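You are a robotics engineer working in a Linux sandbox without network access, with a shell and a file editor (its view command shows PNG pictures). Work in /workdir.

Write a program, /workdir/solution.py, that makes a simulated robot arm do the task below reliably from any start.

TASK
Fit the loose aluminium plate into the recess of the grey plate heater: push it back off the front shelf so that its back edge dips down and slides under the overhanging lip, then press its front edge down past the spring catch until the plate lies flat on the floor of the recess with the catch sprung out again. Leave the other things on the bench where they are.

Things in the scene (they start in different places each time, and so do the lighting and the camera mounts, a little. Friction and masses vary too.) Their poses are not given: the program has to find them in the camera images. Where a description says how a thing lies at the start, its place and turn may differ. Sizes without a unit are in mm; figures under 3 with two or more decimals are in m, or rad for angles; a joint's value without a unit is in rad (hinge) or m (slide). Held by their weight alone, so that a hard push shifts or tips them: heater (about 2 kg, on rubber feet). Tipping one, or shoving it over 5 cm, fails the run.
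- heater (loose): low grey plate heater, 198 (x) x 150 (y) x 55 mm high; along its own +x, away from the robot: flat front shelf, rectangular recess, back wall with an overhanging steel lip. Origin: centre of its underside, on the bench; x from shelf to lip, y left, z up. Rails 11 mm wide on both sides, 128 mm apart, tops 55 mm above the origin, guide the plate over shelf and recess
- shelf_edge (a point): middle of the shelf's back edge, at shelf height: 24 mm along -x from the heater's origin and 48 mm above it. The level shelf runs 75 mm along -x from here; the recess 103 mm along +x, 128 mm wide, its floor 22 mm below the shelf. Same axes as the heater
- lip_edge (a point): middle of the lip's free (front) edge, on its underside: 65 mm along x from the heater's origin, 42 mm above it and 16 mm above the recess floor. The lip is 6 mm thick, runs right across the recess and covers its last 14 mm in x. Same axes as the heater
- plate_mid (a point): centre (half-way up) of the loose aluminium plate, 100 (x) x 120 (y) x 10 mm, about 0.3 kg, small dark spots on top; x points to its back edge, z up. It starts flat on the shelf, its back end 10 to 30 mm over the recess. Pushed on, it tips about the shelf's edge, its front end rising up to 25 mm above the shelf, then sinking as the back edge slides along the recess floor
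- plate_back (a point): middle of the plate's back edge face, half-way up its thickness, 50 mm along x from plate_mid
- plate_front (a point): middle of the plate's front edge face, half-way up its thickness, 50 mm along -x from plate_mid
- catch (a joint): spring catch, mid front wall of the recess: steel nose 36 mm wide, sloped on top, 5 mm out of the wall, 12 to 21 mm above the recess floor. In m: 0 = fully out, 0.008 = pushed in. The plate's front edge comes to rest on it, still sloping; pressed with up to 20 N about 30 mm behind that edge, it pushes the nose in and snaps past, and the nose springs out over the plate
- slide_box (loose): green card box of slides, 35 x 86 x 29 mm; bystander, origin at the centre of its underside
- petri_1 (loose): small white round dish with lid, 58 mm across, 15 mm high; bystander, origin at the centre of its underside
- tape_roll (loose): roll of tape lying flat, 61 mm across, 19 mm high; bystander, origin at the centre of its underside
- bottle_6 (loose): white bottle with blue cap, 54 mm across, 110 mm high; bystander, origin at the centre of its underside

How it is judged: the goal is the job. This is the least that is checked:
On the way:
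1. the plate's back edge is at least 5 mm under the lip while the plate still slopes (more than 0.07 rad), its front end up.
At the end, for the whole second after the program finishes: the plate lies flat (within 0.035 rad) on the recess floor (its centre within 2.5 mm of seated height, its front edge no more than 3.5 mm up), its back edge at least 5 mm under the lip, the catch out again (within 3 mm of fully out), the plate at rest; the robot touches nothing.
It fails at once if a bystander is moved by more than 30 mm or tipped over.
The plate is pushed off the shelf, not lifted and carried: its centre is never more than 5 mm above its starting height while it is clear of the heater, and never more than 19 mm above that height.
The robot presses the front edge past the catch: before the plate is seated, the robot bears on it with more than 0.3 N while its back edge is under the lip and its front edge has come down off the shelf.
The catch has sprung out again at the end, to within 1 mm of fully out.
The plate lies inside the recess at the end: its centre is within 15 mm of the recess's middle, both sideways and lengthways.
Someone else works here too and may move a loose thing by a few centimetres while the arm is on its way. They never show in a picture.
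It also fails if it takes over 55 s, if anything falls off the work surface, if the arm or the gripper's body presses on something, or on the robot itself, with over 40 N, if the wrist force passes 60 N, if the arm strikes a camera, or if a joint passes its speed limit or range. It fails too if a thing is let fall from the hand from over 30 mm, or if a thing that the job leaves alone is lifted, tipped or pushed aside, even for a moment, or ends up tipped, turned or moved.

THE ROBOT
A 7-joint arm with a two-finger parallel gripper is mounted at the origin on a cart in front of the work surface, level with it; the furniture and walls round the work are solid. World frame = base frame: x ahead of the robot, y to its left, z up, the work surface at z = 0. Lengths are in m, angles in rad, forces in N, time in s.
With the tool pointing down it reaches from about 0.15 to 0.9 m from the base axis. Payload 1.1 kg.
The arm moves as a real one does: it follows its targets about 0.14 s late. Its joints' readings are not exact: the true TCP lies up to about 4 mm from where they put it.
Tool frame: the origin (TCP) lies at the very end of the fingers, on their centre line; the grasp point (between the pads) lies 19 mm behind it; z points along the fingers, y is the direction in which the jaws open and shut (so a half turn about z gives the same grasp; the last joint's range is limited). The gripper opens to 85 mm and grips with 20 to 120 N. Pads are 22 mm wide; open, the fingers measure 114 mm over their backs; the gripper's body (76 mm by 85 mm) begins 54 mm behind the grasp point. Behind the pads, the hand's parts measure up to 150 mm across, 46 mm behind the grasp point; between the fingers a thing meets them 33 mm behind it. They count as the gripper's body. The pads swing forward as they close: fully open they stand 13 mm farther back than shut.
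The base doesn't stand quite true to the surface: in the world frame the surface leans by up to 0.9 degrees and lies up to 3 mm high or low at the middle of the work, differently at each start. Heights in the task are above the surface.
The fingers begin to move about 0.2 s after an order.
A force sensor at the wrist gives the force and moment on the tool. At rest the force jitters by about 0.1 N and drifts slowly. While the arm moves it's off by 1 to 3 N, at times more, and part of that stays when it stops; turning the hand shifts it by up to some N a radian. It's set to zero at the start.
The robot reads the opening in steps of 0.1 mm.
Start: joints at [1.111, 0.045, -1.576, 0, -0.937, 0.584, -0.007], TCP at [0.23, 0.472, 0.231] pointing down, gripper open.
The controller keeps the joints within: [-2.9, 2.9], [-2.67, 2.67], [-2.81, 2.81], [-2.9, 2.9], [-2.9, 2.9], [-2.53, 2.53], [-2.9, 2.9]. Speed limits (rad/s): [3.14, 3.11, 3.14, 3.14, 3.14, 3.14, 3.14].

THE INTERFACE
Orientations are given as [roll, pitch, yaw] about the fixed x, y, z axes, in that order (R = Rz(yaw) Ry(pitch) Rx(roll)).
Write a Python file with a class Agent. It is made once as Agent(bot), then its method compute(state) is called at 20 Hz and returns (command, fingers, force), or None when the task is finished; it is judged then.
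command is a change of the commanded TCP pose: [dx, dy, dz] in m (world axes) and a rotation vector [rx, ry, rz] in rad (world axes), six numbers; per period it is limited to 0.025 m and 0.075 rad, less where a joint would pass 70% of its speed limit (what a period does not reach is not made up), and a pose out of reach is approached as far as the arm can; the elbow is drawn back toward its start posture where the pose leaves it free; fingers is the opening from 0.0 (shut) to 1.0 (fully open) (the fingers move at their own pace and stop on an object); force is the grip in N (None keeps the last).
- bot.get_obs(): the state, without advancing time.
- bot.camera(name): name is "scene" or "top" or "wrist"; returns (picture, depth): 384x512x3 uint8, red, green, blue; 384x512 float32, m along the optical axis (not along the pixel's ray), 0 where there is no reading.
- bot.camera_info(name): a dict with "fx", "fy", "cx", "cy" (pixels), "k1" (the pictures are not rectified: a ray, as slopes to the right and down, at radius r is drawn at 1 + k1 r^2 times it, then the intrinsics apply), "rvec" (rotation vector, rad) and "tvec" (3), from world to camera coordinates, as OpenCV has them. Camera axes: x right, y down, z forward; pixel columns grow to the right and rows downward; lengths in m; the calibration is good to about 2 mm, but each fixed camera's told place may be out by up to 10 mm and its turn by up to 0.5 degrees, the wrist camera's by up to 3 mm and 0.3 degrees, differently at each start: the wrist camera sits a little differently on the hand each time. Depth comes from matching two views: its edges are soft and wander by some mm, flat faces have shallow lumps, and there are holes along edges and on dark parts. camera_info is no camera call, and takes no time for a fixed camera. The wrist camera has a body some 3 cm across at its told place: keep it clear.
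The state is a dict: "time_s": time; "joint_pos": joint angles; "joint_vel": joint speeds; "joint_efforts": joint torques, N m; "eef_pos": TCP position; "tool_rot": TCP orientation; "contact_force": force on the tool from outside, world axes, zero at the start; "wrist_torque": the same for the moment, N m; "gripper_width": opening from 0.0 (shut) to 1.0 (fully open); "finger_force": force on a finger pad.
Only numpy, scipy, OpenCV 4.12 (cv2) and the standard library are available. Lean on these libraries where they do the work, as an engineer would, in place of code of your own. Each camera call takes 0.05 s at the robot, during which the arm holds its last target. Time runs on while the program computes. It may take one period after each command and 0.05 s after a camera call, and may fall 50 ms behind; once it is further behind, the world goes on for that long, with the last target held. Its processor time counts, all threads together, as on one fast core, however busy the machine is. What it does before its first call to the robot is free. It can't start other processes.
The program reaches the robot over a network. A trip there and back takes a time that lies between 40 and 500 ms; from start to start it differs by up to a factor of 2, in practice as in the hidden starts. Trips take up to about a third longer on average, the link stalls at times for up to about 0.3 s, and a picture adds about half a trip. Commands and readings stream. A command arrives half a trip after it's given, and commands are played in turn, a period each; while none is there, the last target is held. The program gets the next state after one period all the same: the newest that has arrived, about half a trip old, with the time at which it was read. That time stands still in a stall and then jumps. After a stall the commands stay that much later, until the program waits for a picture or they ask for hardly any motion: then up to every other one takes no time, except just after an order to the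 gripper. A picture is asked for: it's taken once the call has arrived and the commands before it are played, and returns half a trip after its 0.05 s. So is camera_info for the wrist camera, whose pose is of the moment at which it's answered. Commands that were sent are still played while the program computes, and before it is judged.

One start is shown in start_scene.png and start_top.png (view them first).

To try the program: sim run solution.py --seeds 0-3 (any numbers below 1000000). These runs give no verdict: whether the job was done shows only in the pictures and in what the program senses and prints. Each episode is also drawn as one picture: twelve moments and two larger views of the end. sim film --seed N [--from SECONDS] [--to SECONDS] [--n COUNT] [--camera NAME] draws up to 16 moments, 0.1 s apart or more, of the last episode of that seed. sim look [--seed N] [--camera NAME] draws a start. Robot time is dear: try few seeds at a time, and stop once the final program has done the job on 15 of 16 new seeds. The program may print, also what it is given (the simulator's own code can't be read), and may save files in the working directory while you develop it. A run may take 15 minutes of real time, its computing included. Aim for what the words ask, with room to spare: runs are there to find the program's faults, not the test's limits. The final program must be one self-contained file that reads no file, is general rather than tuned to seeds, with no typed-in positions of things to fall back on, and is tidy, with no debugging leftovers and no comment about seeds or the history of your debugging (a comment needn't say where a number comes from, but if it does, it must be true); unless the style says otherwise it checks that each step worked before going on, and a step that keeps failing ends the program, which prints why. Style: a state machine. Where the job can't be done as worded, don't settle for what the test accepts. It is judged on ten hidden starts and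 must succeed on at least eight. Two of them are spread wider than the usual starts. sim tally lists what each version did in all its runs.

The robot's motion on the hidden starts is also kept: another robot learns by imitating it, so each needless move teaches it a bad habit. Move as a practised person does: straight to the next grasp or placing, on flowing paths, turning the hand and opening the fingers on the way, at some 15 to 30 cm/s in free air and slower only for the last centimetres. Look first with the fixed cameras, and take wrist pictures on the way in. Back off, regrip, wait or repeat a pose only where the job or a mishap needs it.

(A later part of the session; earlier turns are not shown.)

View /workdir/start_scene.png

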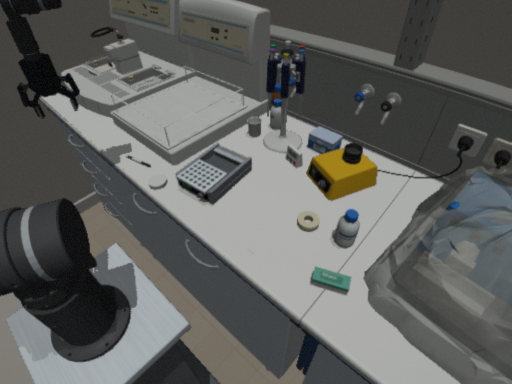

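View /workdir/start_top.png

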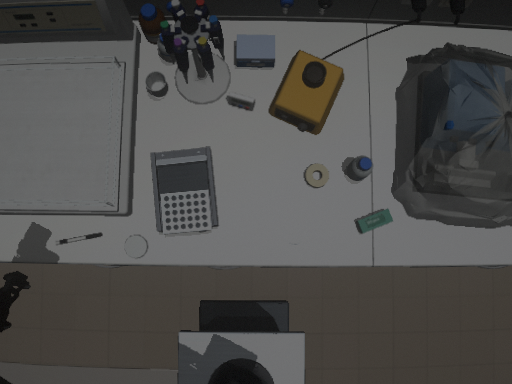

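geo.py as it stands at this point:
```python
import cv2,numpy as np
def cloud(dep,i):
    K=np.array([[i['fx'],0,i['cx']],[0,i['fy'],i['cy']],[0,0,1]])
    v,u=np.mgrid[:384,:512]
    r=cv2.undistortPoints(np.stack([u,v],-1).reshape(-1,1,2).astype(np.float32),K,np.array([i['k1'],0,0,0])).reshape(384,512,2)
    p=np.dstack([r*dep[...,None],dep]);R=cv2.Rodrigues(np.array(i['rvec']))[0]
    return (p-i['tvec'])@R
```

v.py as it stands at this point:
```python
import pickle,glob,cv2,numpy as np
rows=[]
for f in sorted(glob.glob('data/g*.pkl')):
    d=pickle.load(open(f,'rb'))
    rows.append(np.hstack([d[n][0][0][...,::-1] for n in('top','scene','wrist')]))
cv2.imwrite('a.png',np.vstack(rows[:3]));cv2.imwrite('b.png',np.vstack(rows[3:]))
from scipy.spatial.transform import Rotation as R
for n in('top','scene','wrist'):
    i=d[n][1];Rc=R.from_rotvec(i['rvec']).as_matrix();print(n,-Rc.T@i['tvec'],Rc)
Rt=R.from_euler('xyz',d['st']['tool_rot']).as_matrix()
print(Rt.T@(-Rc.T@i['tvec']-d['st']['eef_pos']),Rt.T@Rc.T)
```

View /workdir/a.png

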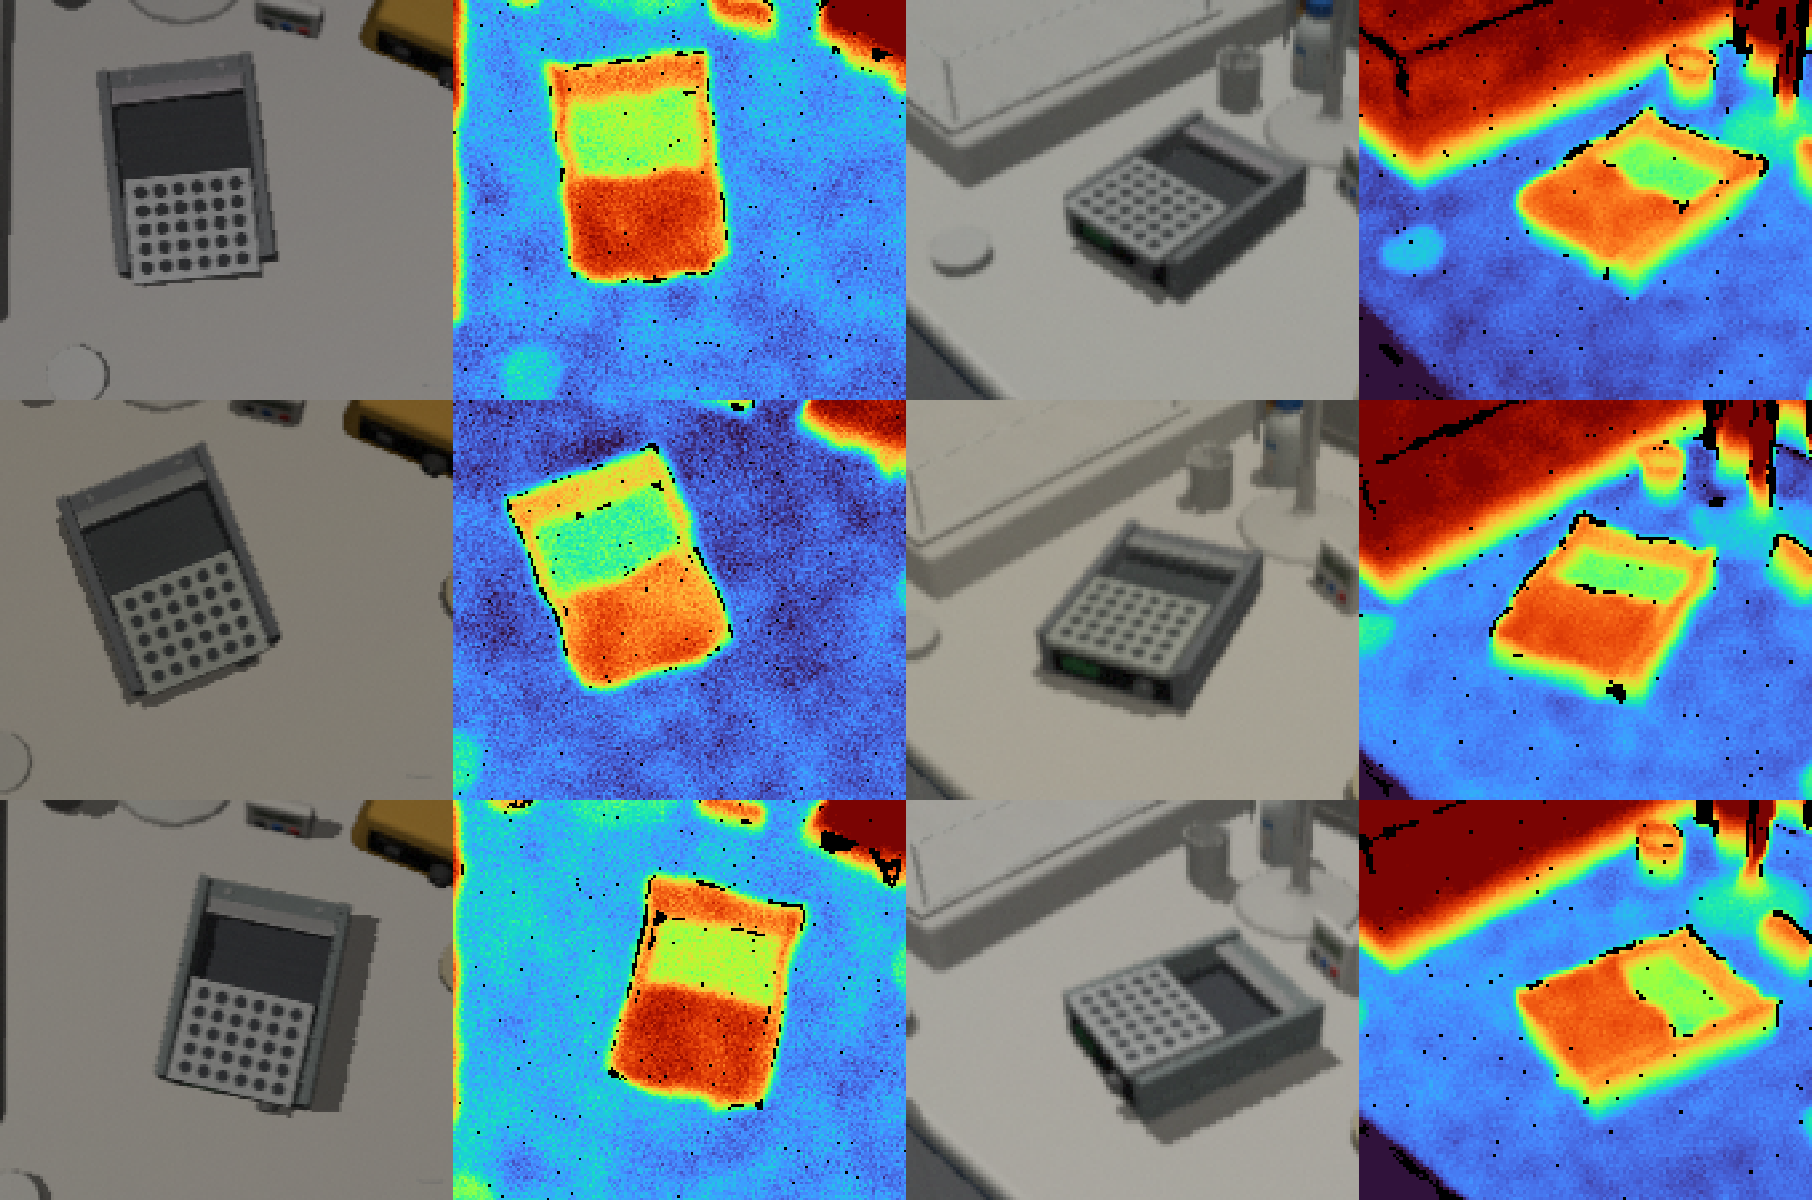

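```bash
cd /workdir; cat > coarse.py <<'E'
import cv2,numpy as np
from geo import cloud
def bench(P,ok):
    q=P[ok&(abs(P[...,2])<.025)&(P[...,0]>.3)][::7]
    A=np.c_[q[:,:2],np.ones(len(q))];c=np.array([0,0,np.median(q[:,2])])
    for tol in(.015,.008,.005,.004):
        m=abs(A@c-q[:,2])<tol;c=np.linalg.lstsq(A[m],q[m,2],rcond=None)[0]
    return c
def model(x,y):
    h=np.zeros_like(x);ins=(abs(x)<.099)&(abs(y)<.075)
    h[ins]=.055;mid=ins&(abs(y)<.064)
    h[mid]=.048;h[mid&(x>-.024)&(x<.065)]=.026
    h[(abs(y)<.06)&(abs(x+.054)<.05)]=.058
    return h
def find(dep,info):
    P=cloud(dep,info);ok=dep>0;c=bench(P,ok)
    h=P[...,2]-P[...,:2]@c[:2]-c[2]
    C=.004;x0,y0=.2,-.5;n=(190,250)
    i=((P[...,0]-x0)/C+.5).astype(int);j=((P[...,1]-y0)/C+.5).astype(int)
    m=ok&(i>0)&(i<n[0])&(j>0)&(j<n[1]);k=i[m]*n[1]+j[m]
    cnt=np.bincount(k,minlength=n[0]*n[1]);H=(np.bincount(k,np.clip(h[m],0,.09),n[0]*n[1])/np.maximum(cnt,1)).reshape(n).astype(np.float32)
    g=np.arange(-38,39)*C;X,Y=np.meshgrid(g,g,indexing='ij');best=(9,)
    for a in np.radians(np.arange(-60,61,3)):
        x=X*np.cos(a)+Y*np.sin(a);y=-X*np.sin(a)+Y*np.cos(a)
        M=((abs(x)<.12)&(abs(y)<.09)).astype(np.float32)
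        r=cv2.matchTemplate(H,model(x,y).astype(np.float32),cv2.TM_SQDIFF,mask=M)/M.sum()
        v,_,l,_=cv2.minMaxLoc(r)
        if v<best[0]:best=(v,x0+(l[1]+38)*C,y0+(l[0]+38)*C,a)
    return np.sqrt(best[0]),best[1:],c
if __name__=='__main__':
    import pickle,glob,time
    for f in sorted(glob.glob('data/g*.pkl')):
        d=pickle.load(open(f,'rb'));t=time.process_time();print(find(d['top'][0][1],d['top'][1]),time.process_time()-t)
E
python3 coarse.py
(cat geo.py; grep -v "^from geo" coarse.py | sed '/^if __name__/,$d'; cat <<'E'
import pickle,os
from scipy.spatial.transform import Rotation as Ro
class Agent:
    def __init__(s,bot):
        s.bot=bot;s.g=s.run();s.log=[];s.pics=[];s.f=1.0
    def compute(s,st):
        s.st=st
        c=next(s.g,None)
        if c is None:
            pickle.dump((s.log,s.pics,s.h),open(f'data/e{s.h[0]:.3f}_{s.h[1]:.3f}.pkl','wb'));return None
        s.log.append((st,s.p.copy()));return c,s.f,40
    def go(s,p,R,T):
        p0,R0=s.p.copy(),s.R;rv=(R*R0.inv()).as_rotvec();n=int(T*20);u0=0
        for k in range(1,n+1):
            t=k/n;u=t*t*(3-2*t);d=(p-p0)*(u-u0);s.p=s.p+d
            yield np.r_[d,rv*(u-u0)];u0=u
        s.R=R
    def wait(s,n):
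        for _ in range(n):yield np.zeros(6)
    def snap(s):
        yield from s.wait(8)
        im=s.bot.camera('wrist');s.pics.append((im,s.bot.camera_info('wrist'),s.bot.get_obs()))
    def run(s):
        b=s.bot;s.p=s.st['eef_pos'].copy();s.R=Ro.from_euler('xyz',s.st['tool_rot'])
        _,s.h,c=find(b.camera('top')[1],b.camera_info('top'));x,y,a=s.h;print(s.h,c)
        Rz=Ro.from_euler('z',a);W=lambda *p:Rz.apply(p)+[x,y,0]
        D=lambda pit:Rz*Ro.from_euler('y',-np.radians(pit))*Ro.from_euler('x',np.pi)
        s.f=.5
        yield from s.go(W(-.12,0,.15),D(24),2.5);yield from s.snap()
        yield from s.go(W(-.13,0,.10),D(0),1);yield from s.snap()
        yield from s.go(W(-.06,0,.12),D(0),1);yield from s.snap()
        yield from s.go(W(-.065,0,.068),D(0),1);yield from s.snap()
        f0=s.st['contact_force'][2]
        for k in range(150):
            if s.st['contact_force'][2]-f0>12:break
            s.p=s.p+[0,0,-.00015];yield np.array([0,0,-.00015,0,0,0])
        yield from s.snap()
        yield from s.go(s.p+[0,0,.01],D(0),1.5)
        yield from s.wait(10)
E
) > exp1.py; sim run exp1.py --seeds 0-1; ls data pics
```

```text
(np.float64(0.012872106804581465), (0.5840000000000001, 0.09599999999999997, np.float64(0.10471975511965978)), array([ 0.01348405, -0.00050027, -0.0048269 ])) 0.30136824300000004
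(np.float64(0.011194968609442952), (0.5680000000000001, 0.11599999999999999, np.float64(0.3665191429188092)), array([-0.01239932,  0.0062778 ,  0.00186672])) 0.18220464699999994
(np.float64(0.011393539035647736), (0.5680000000000001, 0.03600000000000003, np.float64(-0.2617993877991494)), array([0.00657929, 0.01406069, 0.00075219])) 0.21297170200000004
(np.float64(0.011391966045842186), (0.536, 0.0040000000000000036, np.float64(-0.2617993877991494)), array([-0.0006043 ,  0.00928873,  0.00710392])) 0.221610278
(np.float64(0.010869060952095078), (0.54, -0.020000000000000018, np.float64(-0.2617993877991494)), array([-0.01014113, -0.0002655 ,  0.00143379])) 0.21575255100000001
(np.float64(0.012412138604220498), (0.556, 0.016000000000000014, np.float64(-0.10471975511965978)), array([ 0.0011189 ,  0.0129777 , -0.00336867])) 0.20794913399999992
seed 0: ran (17.41 s, 0.15 s of it while the program computed)
  peaks (forces smoothed over 0.04 s; joint_speed as a share of its limit): {'wrist_N': 18.21, 'joint_speed': 0.18}
  printed:
    (0.536, 0.0040000000000000036, np.float64(-0.2617993877991494)) [-0.0006043   0.00928873  0.00710392]
seed 1: ran (17.72 s, 0.12 s of it while the program computed)
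  peaks (forces smoothed over 0.04 s; joint_speed as a share of its limit): {'wrist_N': 17.65, 'joint_speed': 0.24}
  printed:
    (0.5680000000000001, 0.11599999999999999, np.float64(0.3665191429188092)) [-0.01239932  0.0062778   0.00186672]
seed 0 drawn, picture: /workdir/pics/film_8_0.png
seed 1 drawn, picture: /workdir/pics/film_8_1.png
2 run
data:
e0.536_0.004.pkl
e0.568_0.116.pkl
g0_871.pkl
g1_869.pkl
g2_873.pkl
g3_866.pkl
g4_906.pkl
g5_909.pkl

pics:
film_8_0.png
film_8_1.png
```

```bash
cd /workdir; cat > v3.py <<'E'
import pickle,glob,cv2,numpy as np
from geo import *
rows=[]
for f in sorted(glob.glob('data/e*.pkl')):
    log,pics,h=pickle.load(open(f,'rb'));a=[];b=[]
    for (im,dep),i,st in pics[:4]:
        P=cloud(dep,i)
        z=cv2.applyColorMap(np.clip((P[...,2]+.015)/.09*255,0,255).astype(np.uint8),cv2.COLORMAP_TURBO);z[dep==0]=0
        a.append(im[...,::-1]);b.append(z)
    rows+=[np.hstack(a),np.hstack(b)]
    for st,p in log[::3]:print(round(st['time_s'],2),(p*1e3).round(1),((st['eef_pos']-p)*1e3).round(2),st['contact_force'].round(1),round(st['gripper_width'],3)) if f.endswith('004.pkl') else 0
cv2.imwrite('a.png',np.vstack(rows))
E
python3 v3.py
```

View /workdir/a.png

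View /workdir/pics/film_8_0.png

```text
0.0 [229.7 471.2 230.5] [-0.23  0.52  0.1 ] [0. 0. 0.] 1.0
0.52 [232.9 463.8 229.1] [-3.47  7.93  1.46] [ 0.1 -0.  -0. ] 1.0
0.67 [239.6 448.4 226.3] [-10.16  23.28   4.29] [0.  0.3 0.2] 1.0
0.79 [249.3 426.3 222.2] [-19.04  43.09   7.78] [-0.7  0.9 -0.4] 0.91
0.97 [261.4 398.5 217.1] [-24.08  56.02  10.55] [-1.1 -0.1 -0.4] 0.604
1.12 [275.5 366.2 211.1] [-29.91  69.57  13.43] [-0.4  0.9  0.2] 0.501
1.24 [291.1 330.5 204.5] [-36.31  84.38  16.34] [-0.2  1.   0. ] 0.501
1.38 [307.7 292.5 197.5] [-40.62  94.33  18.29] [1.7 1.7 0.7] 0.501
1.53 [324.8 253.4 190.3] [-42.98  99.82  19.38] [ 0.5  0.7 -0.3] 0.501
1.71 [341.9 214.3 183.1] [-41.3   96.05  18.74] [ 2.8 -0.1  0.2] 0.501
1.86 [358.4 176.3 176.1] [-42.39  98.42  19.21] [ 3.5 -2.1  0.4] 0.501
2.02 [374.  140.6 169.5] [-40.42  94.17  18.35] [ 2.8 -1.8  1.1] 0.501
2.17 [388.1 108.3 163.5] [-38.62  87.09  16.84] [ 2.  -2.   0.3] 0.501
2.28 [400.3  80.5 158.4] [-38.75  85.55  16.35] [ 4.1 -1.   1.8] 0.501
2.45 [409.9  58.3 154.3] [-31.74  69.3   13.28] [ 2.9 -1.8  0.8] 0.501
2.61 [416.6  43.  151.5] [-24.57  52.44  10.07] [ 2.9 -3.8  0.9] 0.501
2.77 [419.9  35.6 150.1] [-16.37  33.21   6.62] [ 4.5 -2.2  0.2] 0.501
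2.91 [420.1  35.1 150. ] [-8.42 15.86  4.81] [ 3.7 -4.5  1.3] 0.501
3.06 [420.1  35.1 150. ] [-2.28  4.44  2.93] [ 3.6 -4.1  2.4] 0.501
3.18 [420.1  35.1 150. ] [-0.53  0.92  1.42] [ 3.2 -4.3  1.4] 0.501
3.85 [419.5  35.2 147. ] [0.93 0.29 3.79] [ 3.1 -3.9  1.7] 0.501
3.98 [418.   35.6 139.2] [ 2.45 -0.16 11.54] [ 3.  -3.8  1.8] 0.501
4.16 [416.   36.2 128.7] [ 2.98 -2.46 18.21] [ 3.  -5.4  1.1] 0.501
4.32 [413.8  36.7 117.6] [ 4.63 -1.54 23.43] [ 3.3 -3.9  1.7] 0.501
4.47 [411.9  37.2 107.8] [ 5.39 -1.86 24.13] [ 3.2 -3.1  0.4] 0.501
4.59 [410.7  37.6 101.4] [ 5.18 -1.95 21.9 ] [ 4.  -4.1  0.1] 0.501
4.77 [410.4  37.6 100. ] [ 3.12 -1.61 12.1 ] [ 2.6 -5.2  0.8] 0.501
4.92 [410.4  37.6 100. ] [ 1.72 -1.28  3.44] [ 3.9 -4.1  0.3] 0.501
5.07 [410.4  37.6 100. ] [ 0.46 -0.8  -0.64] [ 3.7 -4.4 -0.6] 0.501
5.69 [412.3  37.1 100.6] [-1.67  0.82  0.11] [ 3.4 -4.1  0.1] 0.501
5.84 [421.   34.8 103.1] [-10.33   3.16  -2.41] [ 3.5 -4.2  0. ] 0.501
6.0 [434.2  31.3 107. ] [-23.04   6.68  -5.76] [ 3.5 -3.7  0.3] 0.501
6.15 [449.3  27.2 111.5] [-33.51   9.12  -8.42] [ 2.6 -3.8  0.3] 0.501
6.3 [463.4  23.4 115.7] [-35.54   9.81  -9.47] [ 2.4 -5.   0. ] 0.501
6.43 [473.9  20.6 118.8] [-32.9    9.15  -8.98] [ 2.6 -4.1 -0.5] 0.501
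6.59 [478.   19.5 120. ] [-21.26   6.06  -5.72] [ 3.2 -4.6 -0.6] 0.501
6.72 [478.   19.5 120. ] [-11.62   3.46  -2.91] [ 4.  -4.5  0.7] 0.501
6.89 [478.   19.5 120. ] [-1.87  0.92 -0.01] [ 3.7 -4.2  0.8] 0.501
7.05 [478.   19.5 119.6] [-0.07  0.39  0.95] [ 3.3 -4.2  0. ] 0.501
7.67 [477.5  19.7 114.6] [0.75 0.28 6.28] [ 3.4 -4.  -0.2] 0.501
7.83 [476.7  19.9 105.3] [ 1.7   0.05 15.38] [ 3.4 -3.9 -0.1] 0.501
7.97 [475.6  20.2  94. ] [ 3.38 -0.21 25.82] [ 3.2 -4.   0.2] 0.501
8.07 [474.6  20.5  82.7] [ 5.38 -0.47 33.44] [ 3.6 -3.3  0.3] 0.501
8.26 [473.7  20.7  73.4] [ 3.36 -0.79 28.84] [ 4.  -4.5 -0. ] 0.501
8.42 [473.2  20.8  68.4] [ 2.16 -0.97 21.2 ] [ 3.  -4.2  0.4] 0.501
8.52 [473.2  20.8  68. ] [ 1.39 -1.   14.23] [ 2.9 -3.5 -0. ] 0.501
8.72 [473.2  20.8  68. ] [ 0.19 -0.27  3.2 ] [ 3.9 -4.   0.2] 0.501
8.88 [473.2  20.8  68. ] [0.1  0.14 0.89] [ 3.3 -4.1 -0.3] 0.501
9.45 [473.2  20.8  67.6] [0.2  0.35 1.16] [ 3.3 -4.1  0.1] 0.501
9.63 [473.2  20.8  67.1] [0.14 0.35 1.56] [ 3.4 -4.1  0. ] 0.501
9.79 [473.2  20.8  66.7] [0.28 0.36 1.97] [ 3.2 -4.   0.1] 0.501
9.94 [473.2  20.8  66.2] [0.13 0.35 1.74] [ 3.3 -4.   0. ] 0.501
10.09 [473.2  20.8  65.8] [0.14 0.35 1.72] [ 3.4 -4.1  0.2] 0.501
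10.24 [473.2  20.8  65.3] [0.19 0.35 1.76] [ 3.2 -4.   0.2] 0.501
10.39 [473.2  20.8  64.9] [0.2  0.35 1.78] [ 3.4 -4.  -0. ] 0.501
10.53 [473.2  20.8  64.4] [0.2  0.35 1.81] [ 3.5 -4.1  0.2] 0.501
10.69 [473.2  20.8  64. ] [0.21 0.35 1.79] [ 3.6 -4.1  0.3] 0.501
10.82 [473.2  20.8  63.5] [0.2  0.36 1.84] [ 3.4 -4.3  0.2] 0.501
10.99 [473.2  20.8  63.1] [0.21 0.35 1.79] [ 3.3 -4.   0. ] 0.501
11.14 [473.2  20.8  62.6] [0.21 0.36 1.79] [ 3.1 -4.1  0.1] 0.501
11.25 [473.2  20.8  62.2] [0.2  0.35 1.91] [ 3.3 -4.   0. ] 0.501
11.43 [473.2  20.8  61.7] [0.21 0.36 1.84] [ 3.3 -4.2 -0.2] 0.501
11.59 [473.2  20.8  61.3] [0.21 0.35 1.79] [ 3.3 -3.9  0.1] 0.501
11.73 [473.2  20.8  60.8] [0.21 0.35 1.82] [ 3.6 -4.1  0.1] 0.501
11.85 [473.2  20.8  60.4] [0.21 0.36 1.92] [ 3.3 -4.2  0.1] 0.501
12.03 [473.2  20.8  59.9] [0.2  0.36 1.83] [ 3.5 -4.2 -0.1] 0.501
12.18 [473.2  20.8  59.5] [0.21 0.36 1.84] [ 3.5 -4.   0.1] 0.501
12.34 [473.2  20.8  59. ] [0.21 0.36 1.81] [ 3.4 -3.9  0.1] 0.501
12.46 [473.2  20.8  58.6] [0.21 0.36 1.8 ] [ 3.2 -3.8  0.1] 0.501
12.62 [473.2  20.8  58.1] [0.19 0.36 1.79] [ 3.4 -3.9  0.7] 0.501
12.79 [473.2  20.8  57.7] [0.21 0.37 2.13] [ 2.1 -3.5  5.4] 0.501
12.93 [473.2  20.8  57.2] [0.22 0.37 2.53] [ 1.3 -3.5  8.3] 0.501
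13.07 [473.2  20.8  56.9] [0.24 0.39 2.77] [ 0.2 -3.2 12.6] 0.501
13.24 [473.2  20.8  56.9] [0.46 0.38 2.71] [-0.2 -3.8 16. ] 0.501
13.37 [473.2  20.8  56.9] [0.54 0.39 2.68] [-0.7 -3.8 17.9] 0.501
13.99 [473.2  20.8  57. ] [0.6  0.38 2.56] [-0.7 -4.1 17.8] 0.501
14.15 [473.2  20.8  57.6] [0.6  0.38 1.95] [-0.7 -3.9 17.7] 0.501
14.31 [473.2  20.8  58.7] [0.6  0.39 0.93] [-0.7 -4.  17.7] 0.501
14.45 [473.2  20.8  59.9] [ 0.6   0.38 -0.36] [-0.7 -4.  17.7] 0.501
14.6 [473.2  20.8  61.4] [ 0.6   0.38 -1.82] [-0.7 -3.9 17.8] 0.501
14.72 [473.2  20.8  62.9] [ 0.6   0.39 -3.31] [-0.6 -4.1 17.7] 0.501
14.9 [473.2  20.8  64.3] [ 0.6   0.39 -4.72] [-0.8 -4.  17.7] 0.501
15.03 [473.2  20.8  65.5] [ 0.57  0.37 -5.83] [ 1.2 -4.6 10.1] 0.501
15.19 [473.2  20.8  66.4] [ 0.29  0.36 -6.47] [ 4.  -3.7  0.2] 0.501
15.35 [473.2  20.8  66.9] [-1.75  0.28 -4.96] [ 3.4 -4.3 -0.5] 0.501
15.48 [473.2  20.8  66.9] [-0.56  0.33 -2.04] [ 3.2 -4.   0.4] 0.501
15.64 [473.2  20.8  66.9] [ 0.11  0.35 -0.02] [ 3.8 -4.2 -0. ] 0.501
15.78 [473.2  20.8  66.9] [0.17 0.35 0.45] [ 3.7 -3.9 -0.1] 0.501
```

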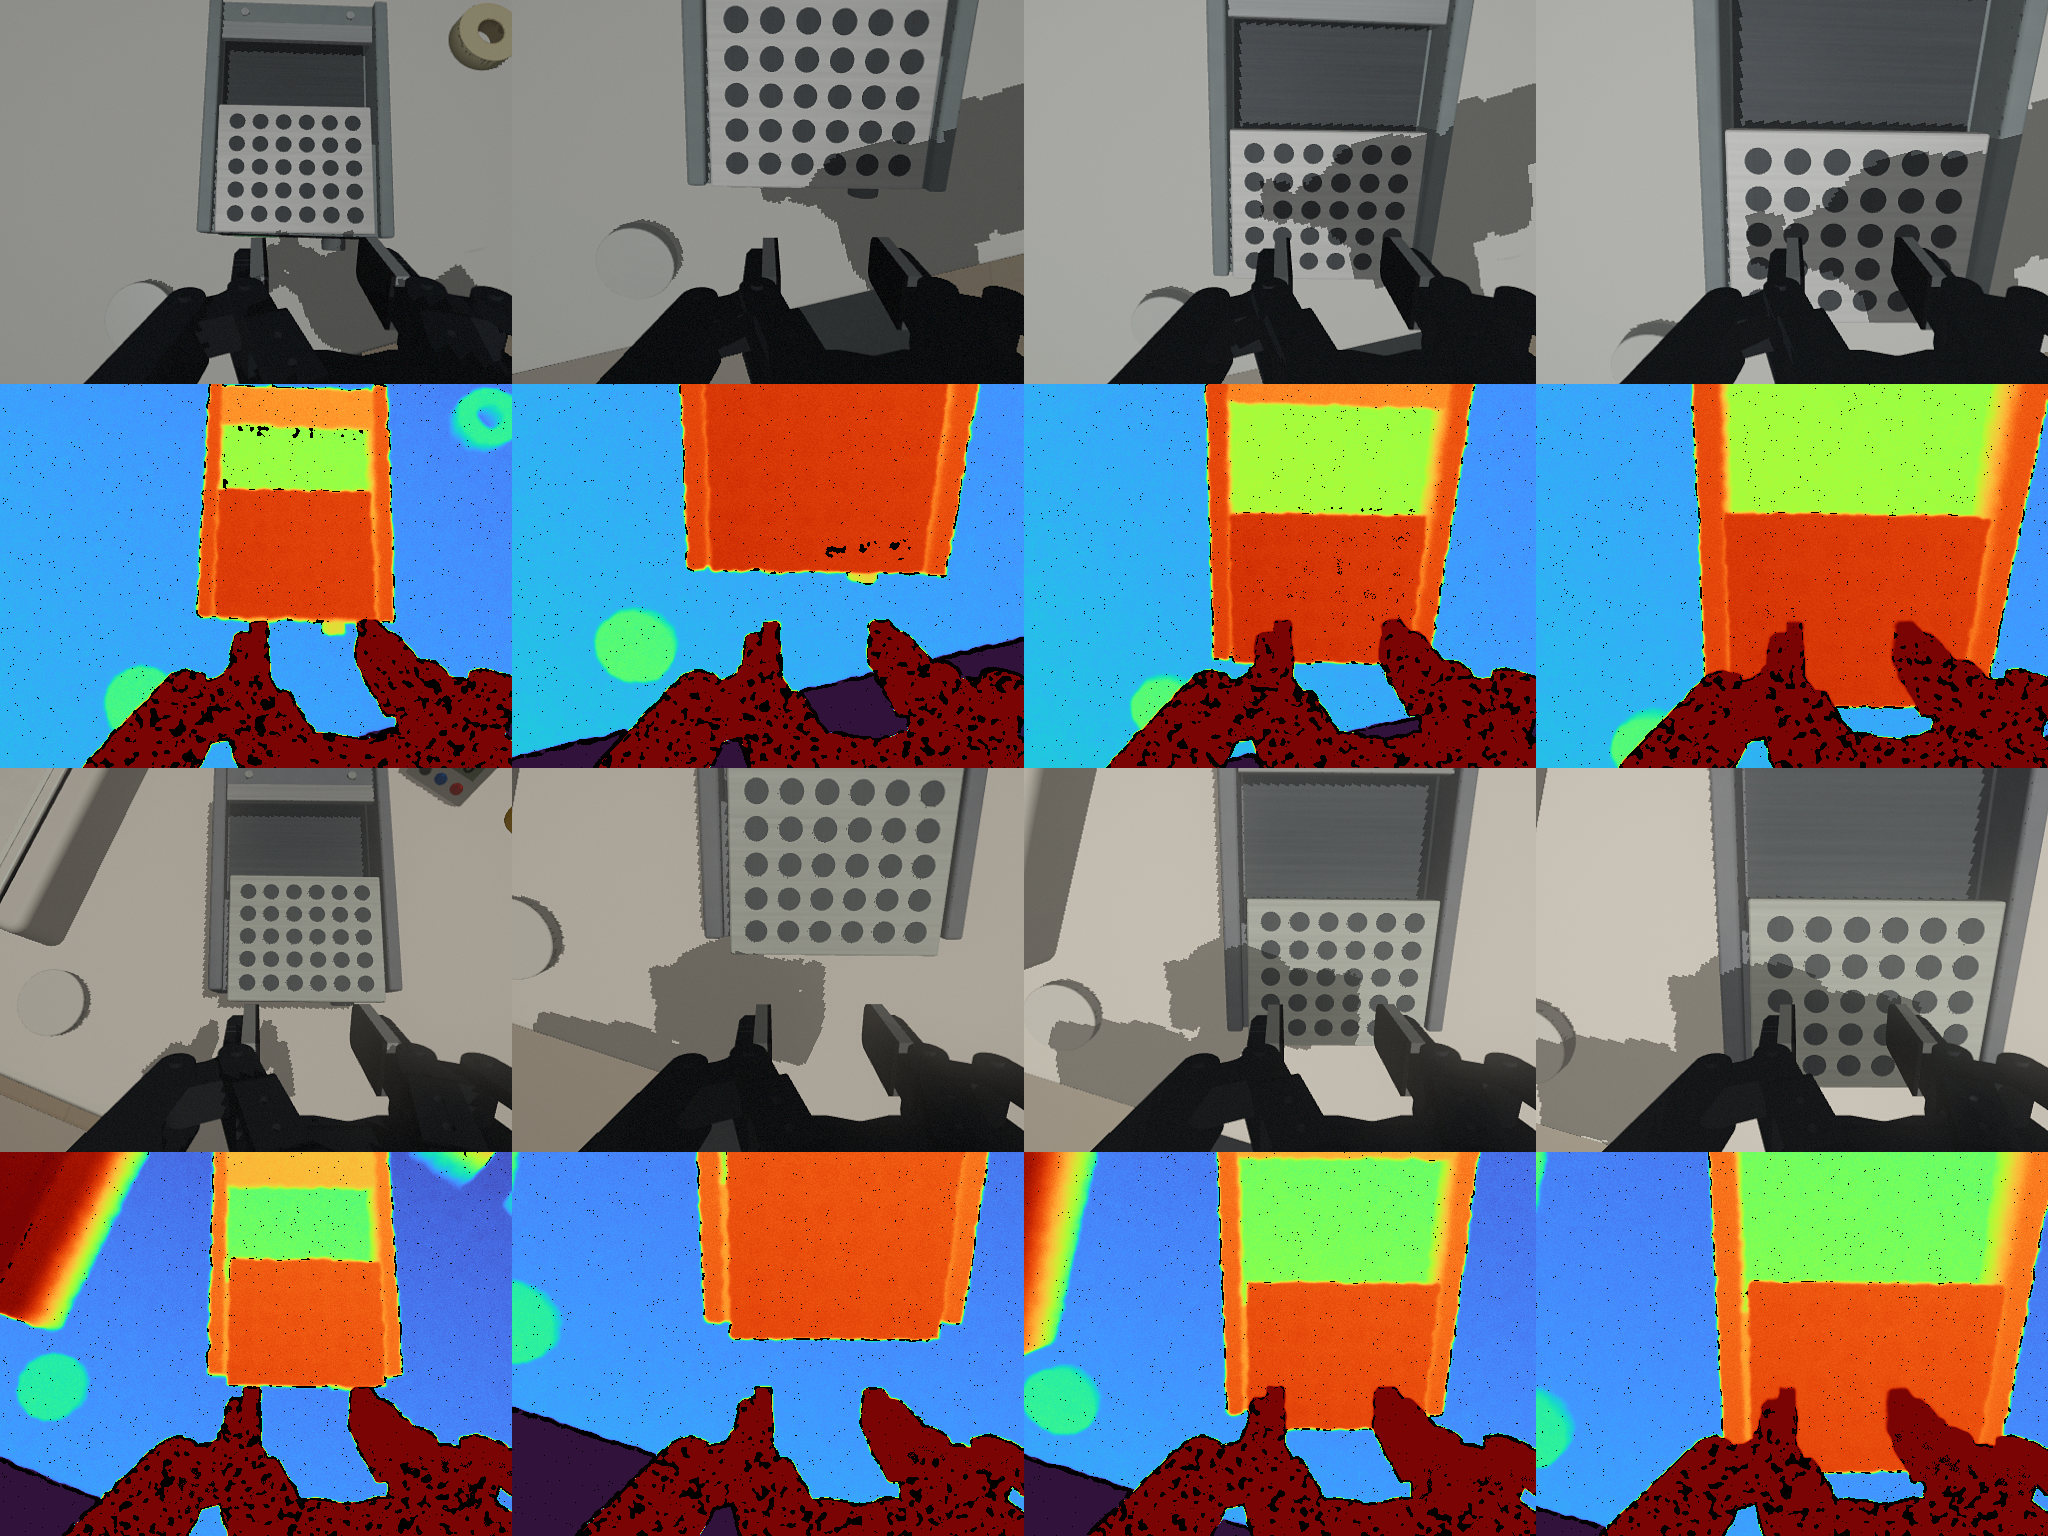

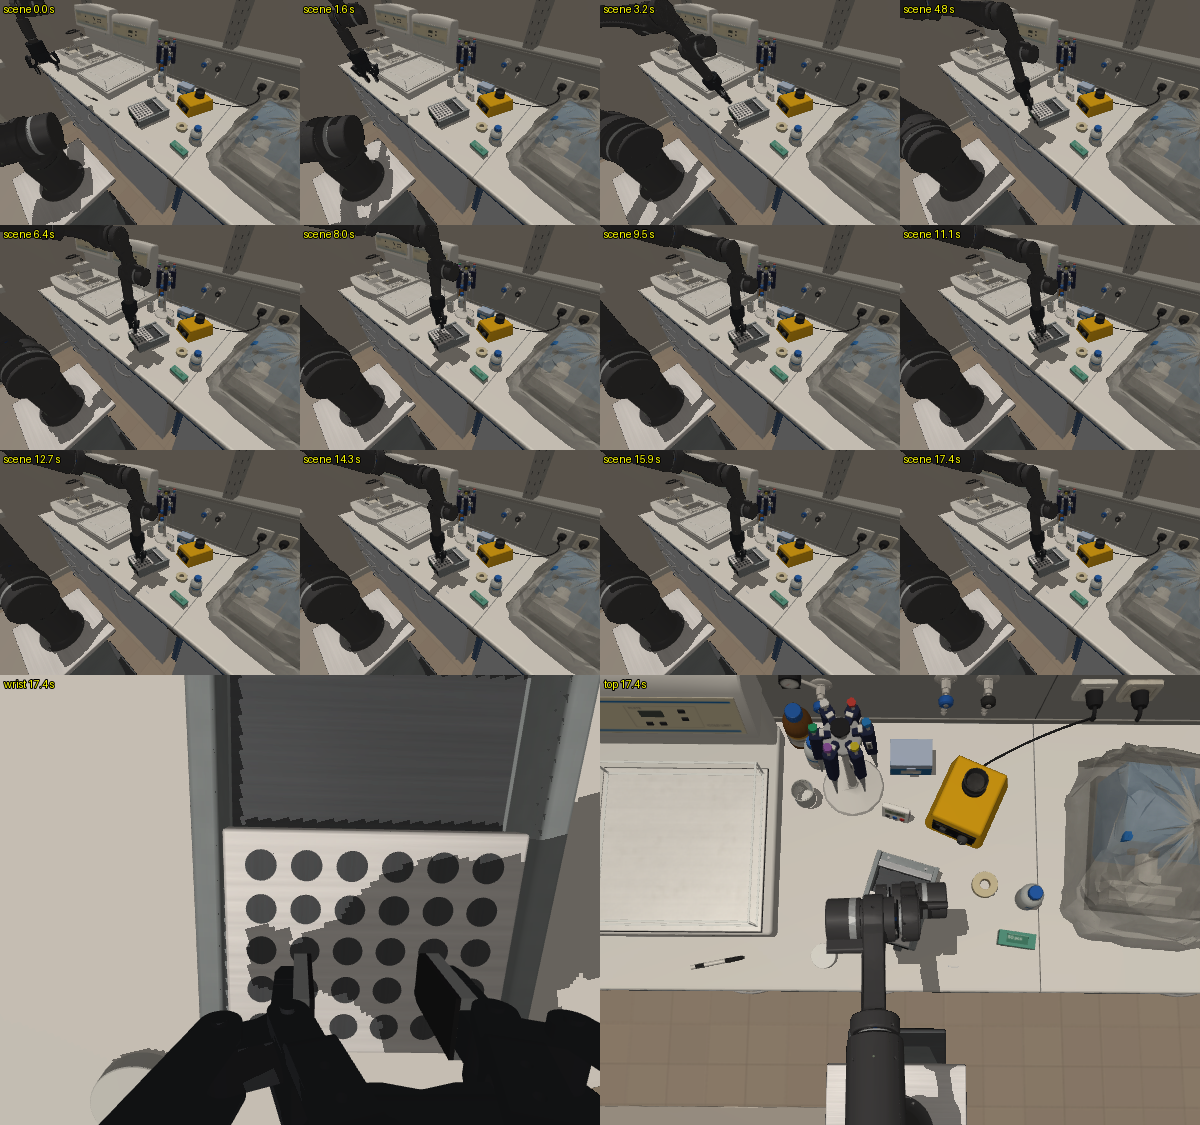

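```bash
cd /workdir; cat > v4.py <<'E'
import pickle,glob,cv2,numpy as np
from geo import *
from scipy.spatial.transform import Rotation as R
rows=[]
for f in sorted(glob.glob('data/e*.pkl')):
    log,pics,h=pickle.load(open(f,'rb'));views=[]
    for n,((im,dep),i,st) in enumerate(pics):
        P=cloud(dep,i);Rt=R.from_euler('xyz',st['tool_rot']).as_matrix();T=(P-st['eef_pos'])@Rt*1e3
        Rc=R.from_rotvec(i['rvec']).as_matrix()
        ok=dep>0
        m=ok&(T[...,2]>-25)&(T[...,2]<-8)&(abs(T[...,0])<20)&(abs(T[...,1])<40)
        L=T[m&(T[...,1]<-22.5)&(T[...,1]>-26.5)&(T[...,0]>5)];Rr=T[m&(T[...,1]>0)&(abs(T[...,0])<6)]
        pl=T[ok&(T[...,0]>20)&(T[...,0]<40)&(abs(T[...,1])<30)]
        print(n,(Rt.T@(-Rc.T@i['tvec']-st['eef_pos'])*1e3).round(2),'Lx',np.median(L[:,0]).round(2),len(L),'Ry',np.median(Rr[:,1]).round(2),len(Rr),'plate',np.median(pl[:,2]).round(2),st['eef_pos'][2], st['contact_force'])
        if n in(1,):
            views.append(cv2.resize(np.clip(im[215:335,225:425,::-1]*2.,0,255).astype(np.uint8),(800,480),interpolation=cv2.INTER_NEAREST))
            for ax in((1,2),(0,2)):
                c=np.full((480,480,3),255,np.uint8);q=T[ok&(T[...,2]>-50)&(T[...,2]<10)&(abs(T[...,1])<40)]
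                for g in range(-40,41,10):cv2.line(c,(240+6*g,0),(240+6*g,480),(200,200,200));cv2.line(c,(0,360+6*g),(480,360+6*g),(200,200,200) if g else (0,200,0))
                for p in q:cv2.circle(c,(int(240+6*p[ax[0]]),int(360+6*p[ax[1]])),1,(255,0,0) if p[1]<0 else (0,0,255),-1)
                views.append(c)
    rows.append(np.hstack(views))
cv2.imwrite('a.png',np.vstack(rows))
E
python3 v4.py
```

View /workdir/a.png

```text
0 [  70.16  -25.43 -142.54] Lx 9.62 150 Ry 21.68 408 plate 111.33 0.15076710568503768 [ 3.08745444 -3.92621014  1.66481205]
1 [  70.16  -25.43 -142.54] Lx 9.5 149 Ry 21.43 381 plate 37.67 0.10063606431065933 [ 3.32706614 -4.00855871  0.11387351]
2 [  70.16  -25.43 -142.53] Lx 9.52 154 Ry 21.48 363 plate 58.13 0.12085522782517244 [ 3.41416577 -3.97391242 -0.09858266]
3 [  70.17  -25.43 -142.56] Lx 9.58 158 Ry 21.49 390 plate 6.49 0.06881003748493406 [ 3.12323531 -4.08393185  0.15989839]
4 [  70.16  -25.43 -142.54] Lx 9.66 158 Ry 21.52 395 plate -2.7 0.05958684045227906 [-0.7333691  -3.9532158  17.70401581]
0 [  70.16  -25.43 -142.54] Lx 10.08 59 Ry 18.39 434 plate 115.09 0.15058185551598083 [-2.8107505  -0.65407408 -0.64392404]
1 [  70.16  -25.43 -142.54] Lx 9.98 64 Ry 18.24 419 plate 41.19 0.10068696987296254 [-1.78562966 -0.44149304  0.1932054 ]
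2 [  70.16  -25.43 -142.54] Lx 10.15 73 Ry 18.34 409 plate 62.37 0.12091143116867614 [-1.85906063 -0.51610109 -0.02818756]
3 [  70.16  -25.43 -142.54] Lx 9.87 88 Ry 18.48 435 plate 10.58 0.06889602223503831 [-1.97117467 -0.47315185  0.04990082]
4 [  70.16  -25.43 -142.54] Lx 9.95 65 Ry 18.54 448 plate -1.98 0.05628390261471898 [-5.78393074 -0.96496803 17.39316766]
```

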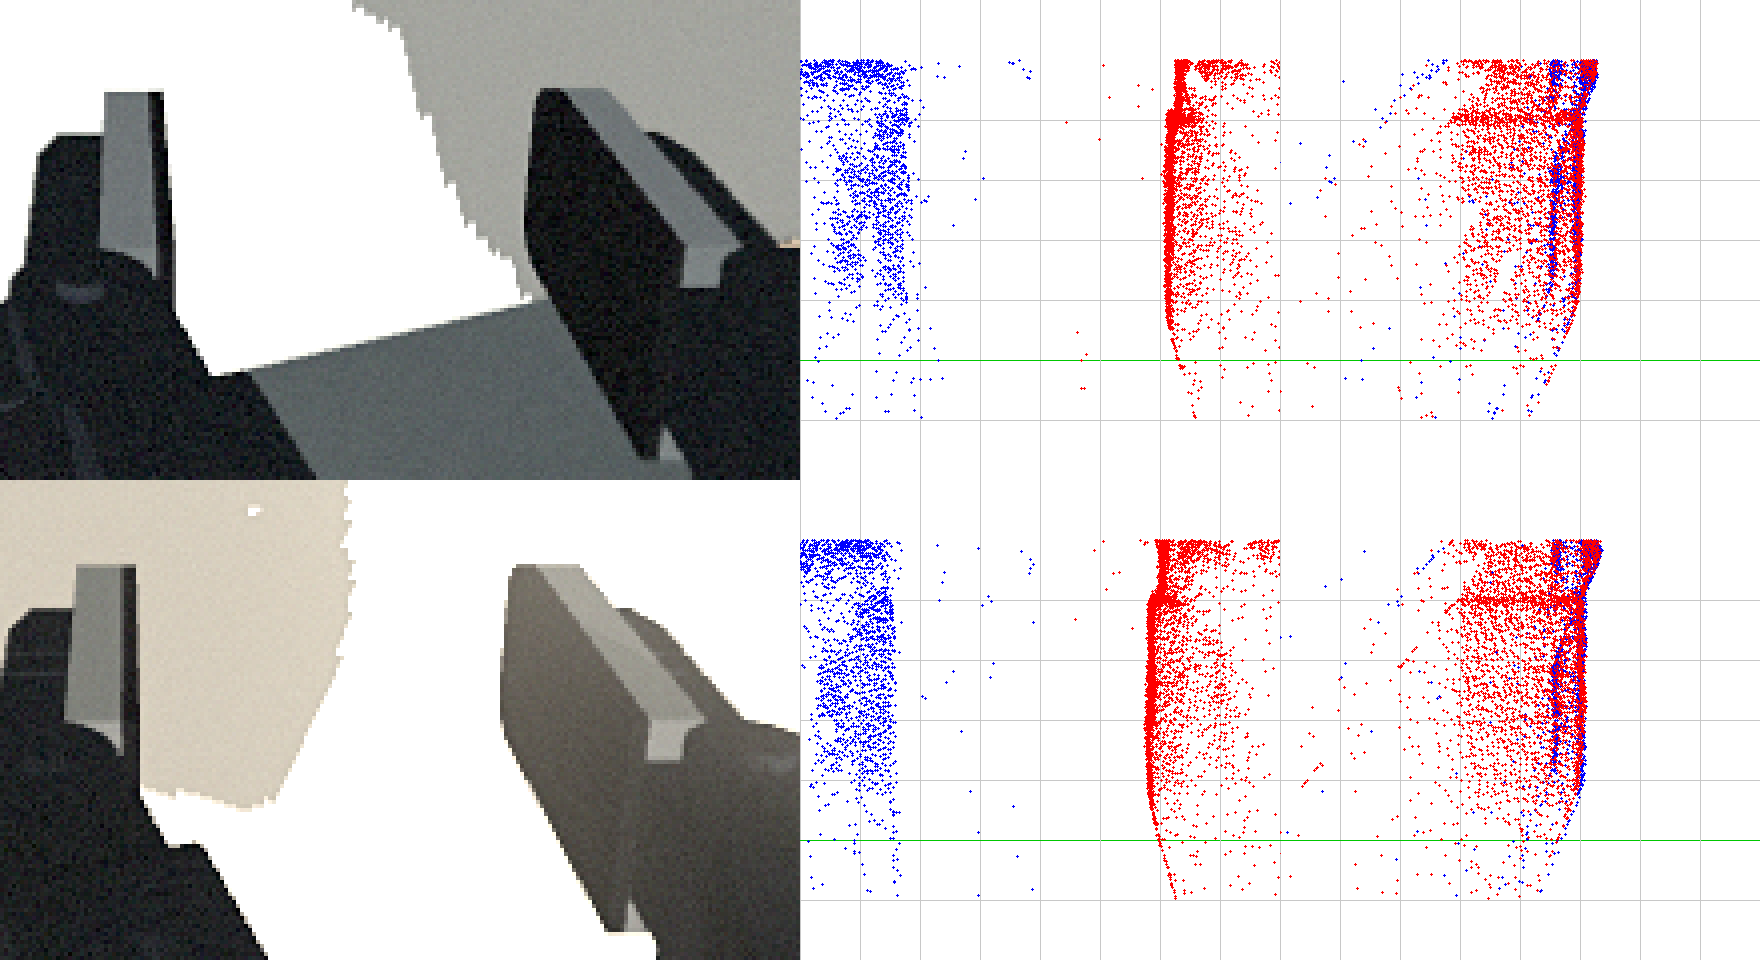

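```bash
cd /workdir; cat > v5.py <<'E'
import pickle,glob,cv2,numpy as np
from geo import *
from scipy.spatial.transform import Rotation as R
def box(T,lo,hi): return T[((T>lo)&(T<hi)).all(1)]
def cal(im,dep,i,st):
    P=cloud(dep,i);Rt=R.from_euler('xyz',st['tool_rot']).as_matrix();TT=(P-st['eef_pos'])@Rt*1e3;T=TT[dep>0]
    w=st['gripper_width']*42.5;b=0 if w<30 else -10.5
    q=box(T,[-6,w-7,-32+b],[4,w+7,-12+b]);y=np.median(q[:,1]);n1=len(q)
    q=box(T,[4,y+1.5,-32+b],[17,y+5.5,-12+b]);x=np.median(q[:,0]);n2=len(q)
    q=box(T,[x-6,y+1.5,-47+b],[x-1.5,y+5.5,-34+b]);z=np.median(q[:,2]);n3=len(q)
    # silhouette of the tip
    Rc=R.from_rotvec(i['rvec']).as_matrix();zs=np.arange(-12,8,.1)+b
    out=[]
    for yy in(y+3.5,y-2*w-3.5):
        G=np.array([[x,yy+e,zz] for e in(-1,0,1) for zz in zs])*1e-3@Rt.T+st['eef_pos']
        uv=cv2.projectPoints(G,i['rvec'],i['tvec'],np.array([[i['fx'],0,i['cx']],[0,i['fy'],i['cy']],[0,0,1]]),np.array([i['k1'],0,0,0]))[0].reshape(3,-1,2).astype(np.float32)
        g=cv2.remap(im.astype(np.float32),uv,None,cv2.INTER_LINEAR).mean((0,2));g=cv2.GaussianBlur(g[None],(0,0),5)[0]
        out.append(zs[np.argmax(abs(np.gradient(g)))])
    pl=T[(abs(T[:,1])<50)&(T[:,0]>15)&(T[:,0]<45)&(abs(T[:,2])<8)]
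    c=np.linalg.lstsq(np.c_[pl[:,:2],np.ones(len(pl))],pl[:,2],rcond=None)[0] if len(pl)>2000 else 0
    print(np.round([x,y-w,z],2),n1,n2,n3,np.round(out,1),np.round(c,3))
for f in sorted(glob.glob('data/e*.pkl')):
    log,pics,h=pickle.load(open(f,'rb'))
    for (im,dep),i,st in pics:cal(im,dep,i,st)
for f in sorted(glob.glob('data/g*.pkl')):
    d=pickle.load(open(f,'rb'));cal(*d['wrist'][0],d['wrist'][1],d['st'])
E
python3 v5.py 2>&1 | grep -v Warn
```

```text
[  9.78   0.4  -41.3 ] 406 199 117 [-2.7 -2.9] 0
[  9.81   0.25 -42.16] 368 204 114 [-6.4 -7.3] 0
[  9.79   0.3  -41.54] 349 191 128 [2.9 5.4] 0
[  9.88   0.16 -41.47] 360 202 151 [-6.5 -7.4] [0.009 0.011 6.184]
[  9.91   0.25 -42.22] 390 215 123 [-4.6  5.3] [ 0.009  0.011 -2.995]
[ 10.16  -2.74 -41.1 ] 385 216 159 [-6.2 -2.4] 0
[ 10.15  -2.86 -41.45] 377 212 150 [-6.1 -6.2] 0
[ 10.24  -2.91 -41.29] 363 220 162 [4.4 5. ] 0
[ 10.16  -2.82 -41.11] 363 239 157 [-0.  -6.8] 0
[ 10.28  -2.74 -40.79] 361 219 136 [-1.6 -2.1] [ 0.013 -0.004 -2.207]
[ 11.37  -0.33 -52.35] 619 267 149 [-17.9 -17.8] 0
[ 10.15  -2.56 -51.52] 693 270 151 [-17.3 -18.1] 0
[  8.98  -0.31 -51.1 ] 623 288 156 [-16.4 -16.6] 0
[  9.78   0.61 -51.61] 562 257 125 [-17.4 -18.3] 0
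[ 12.    -0.26 -48.42] 598 254 154 [-14.4  -3.5] 0
[ 13.12   0.32 -49.61] 641 228 119 [-15.9 -14.9] 0
```

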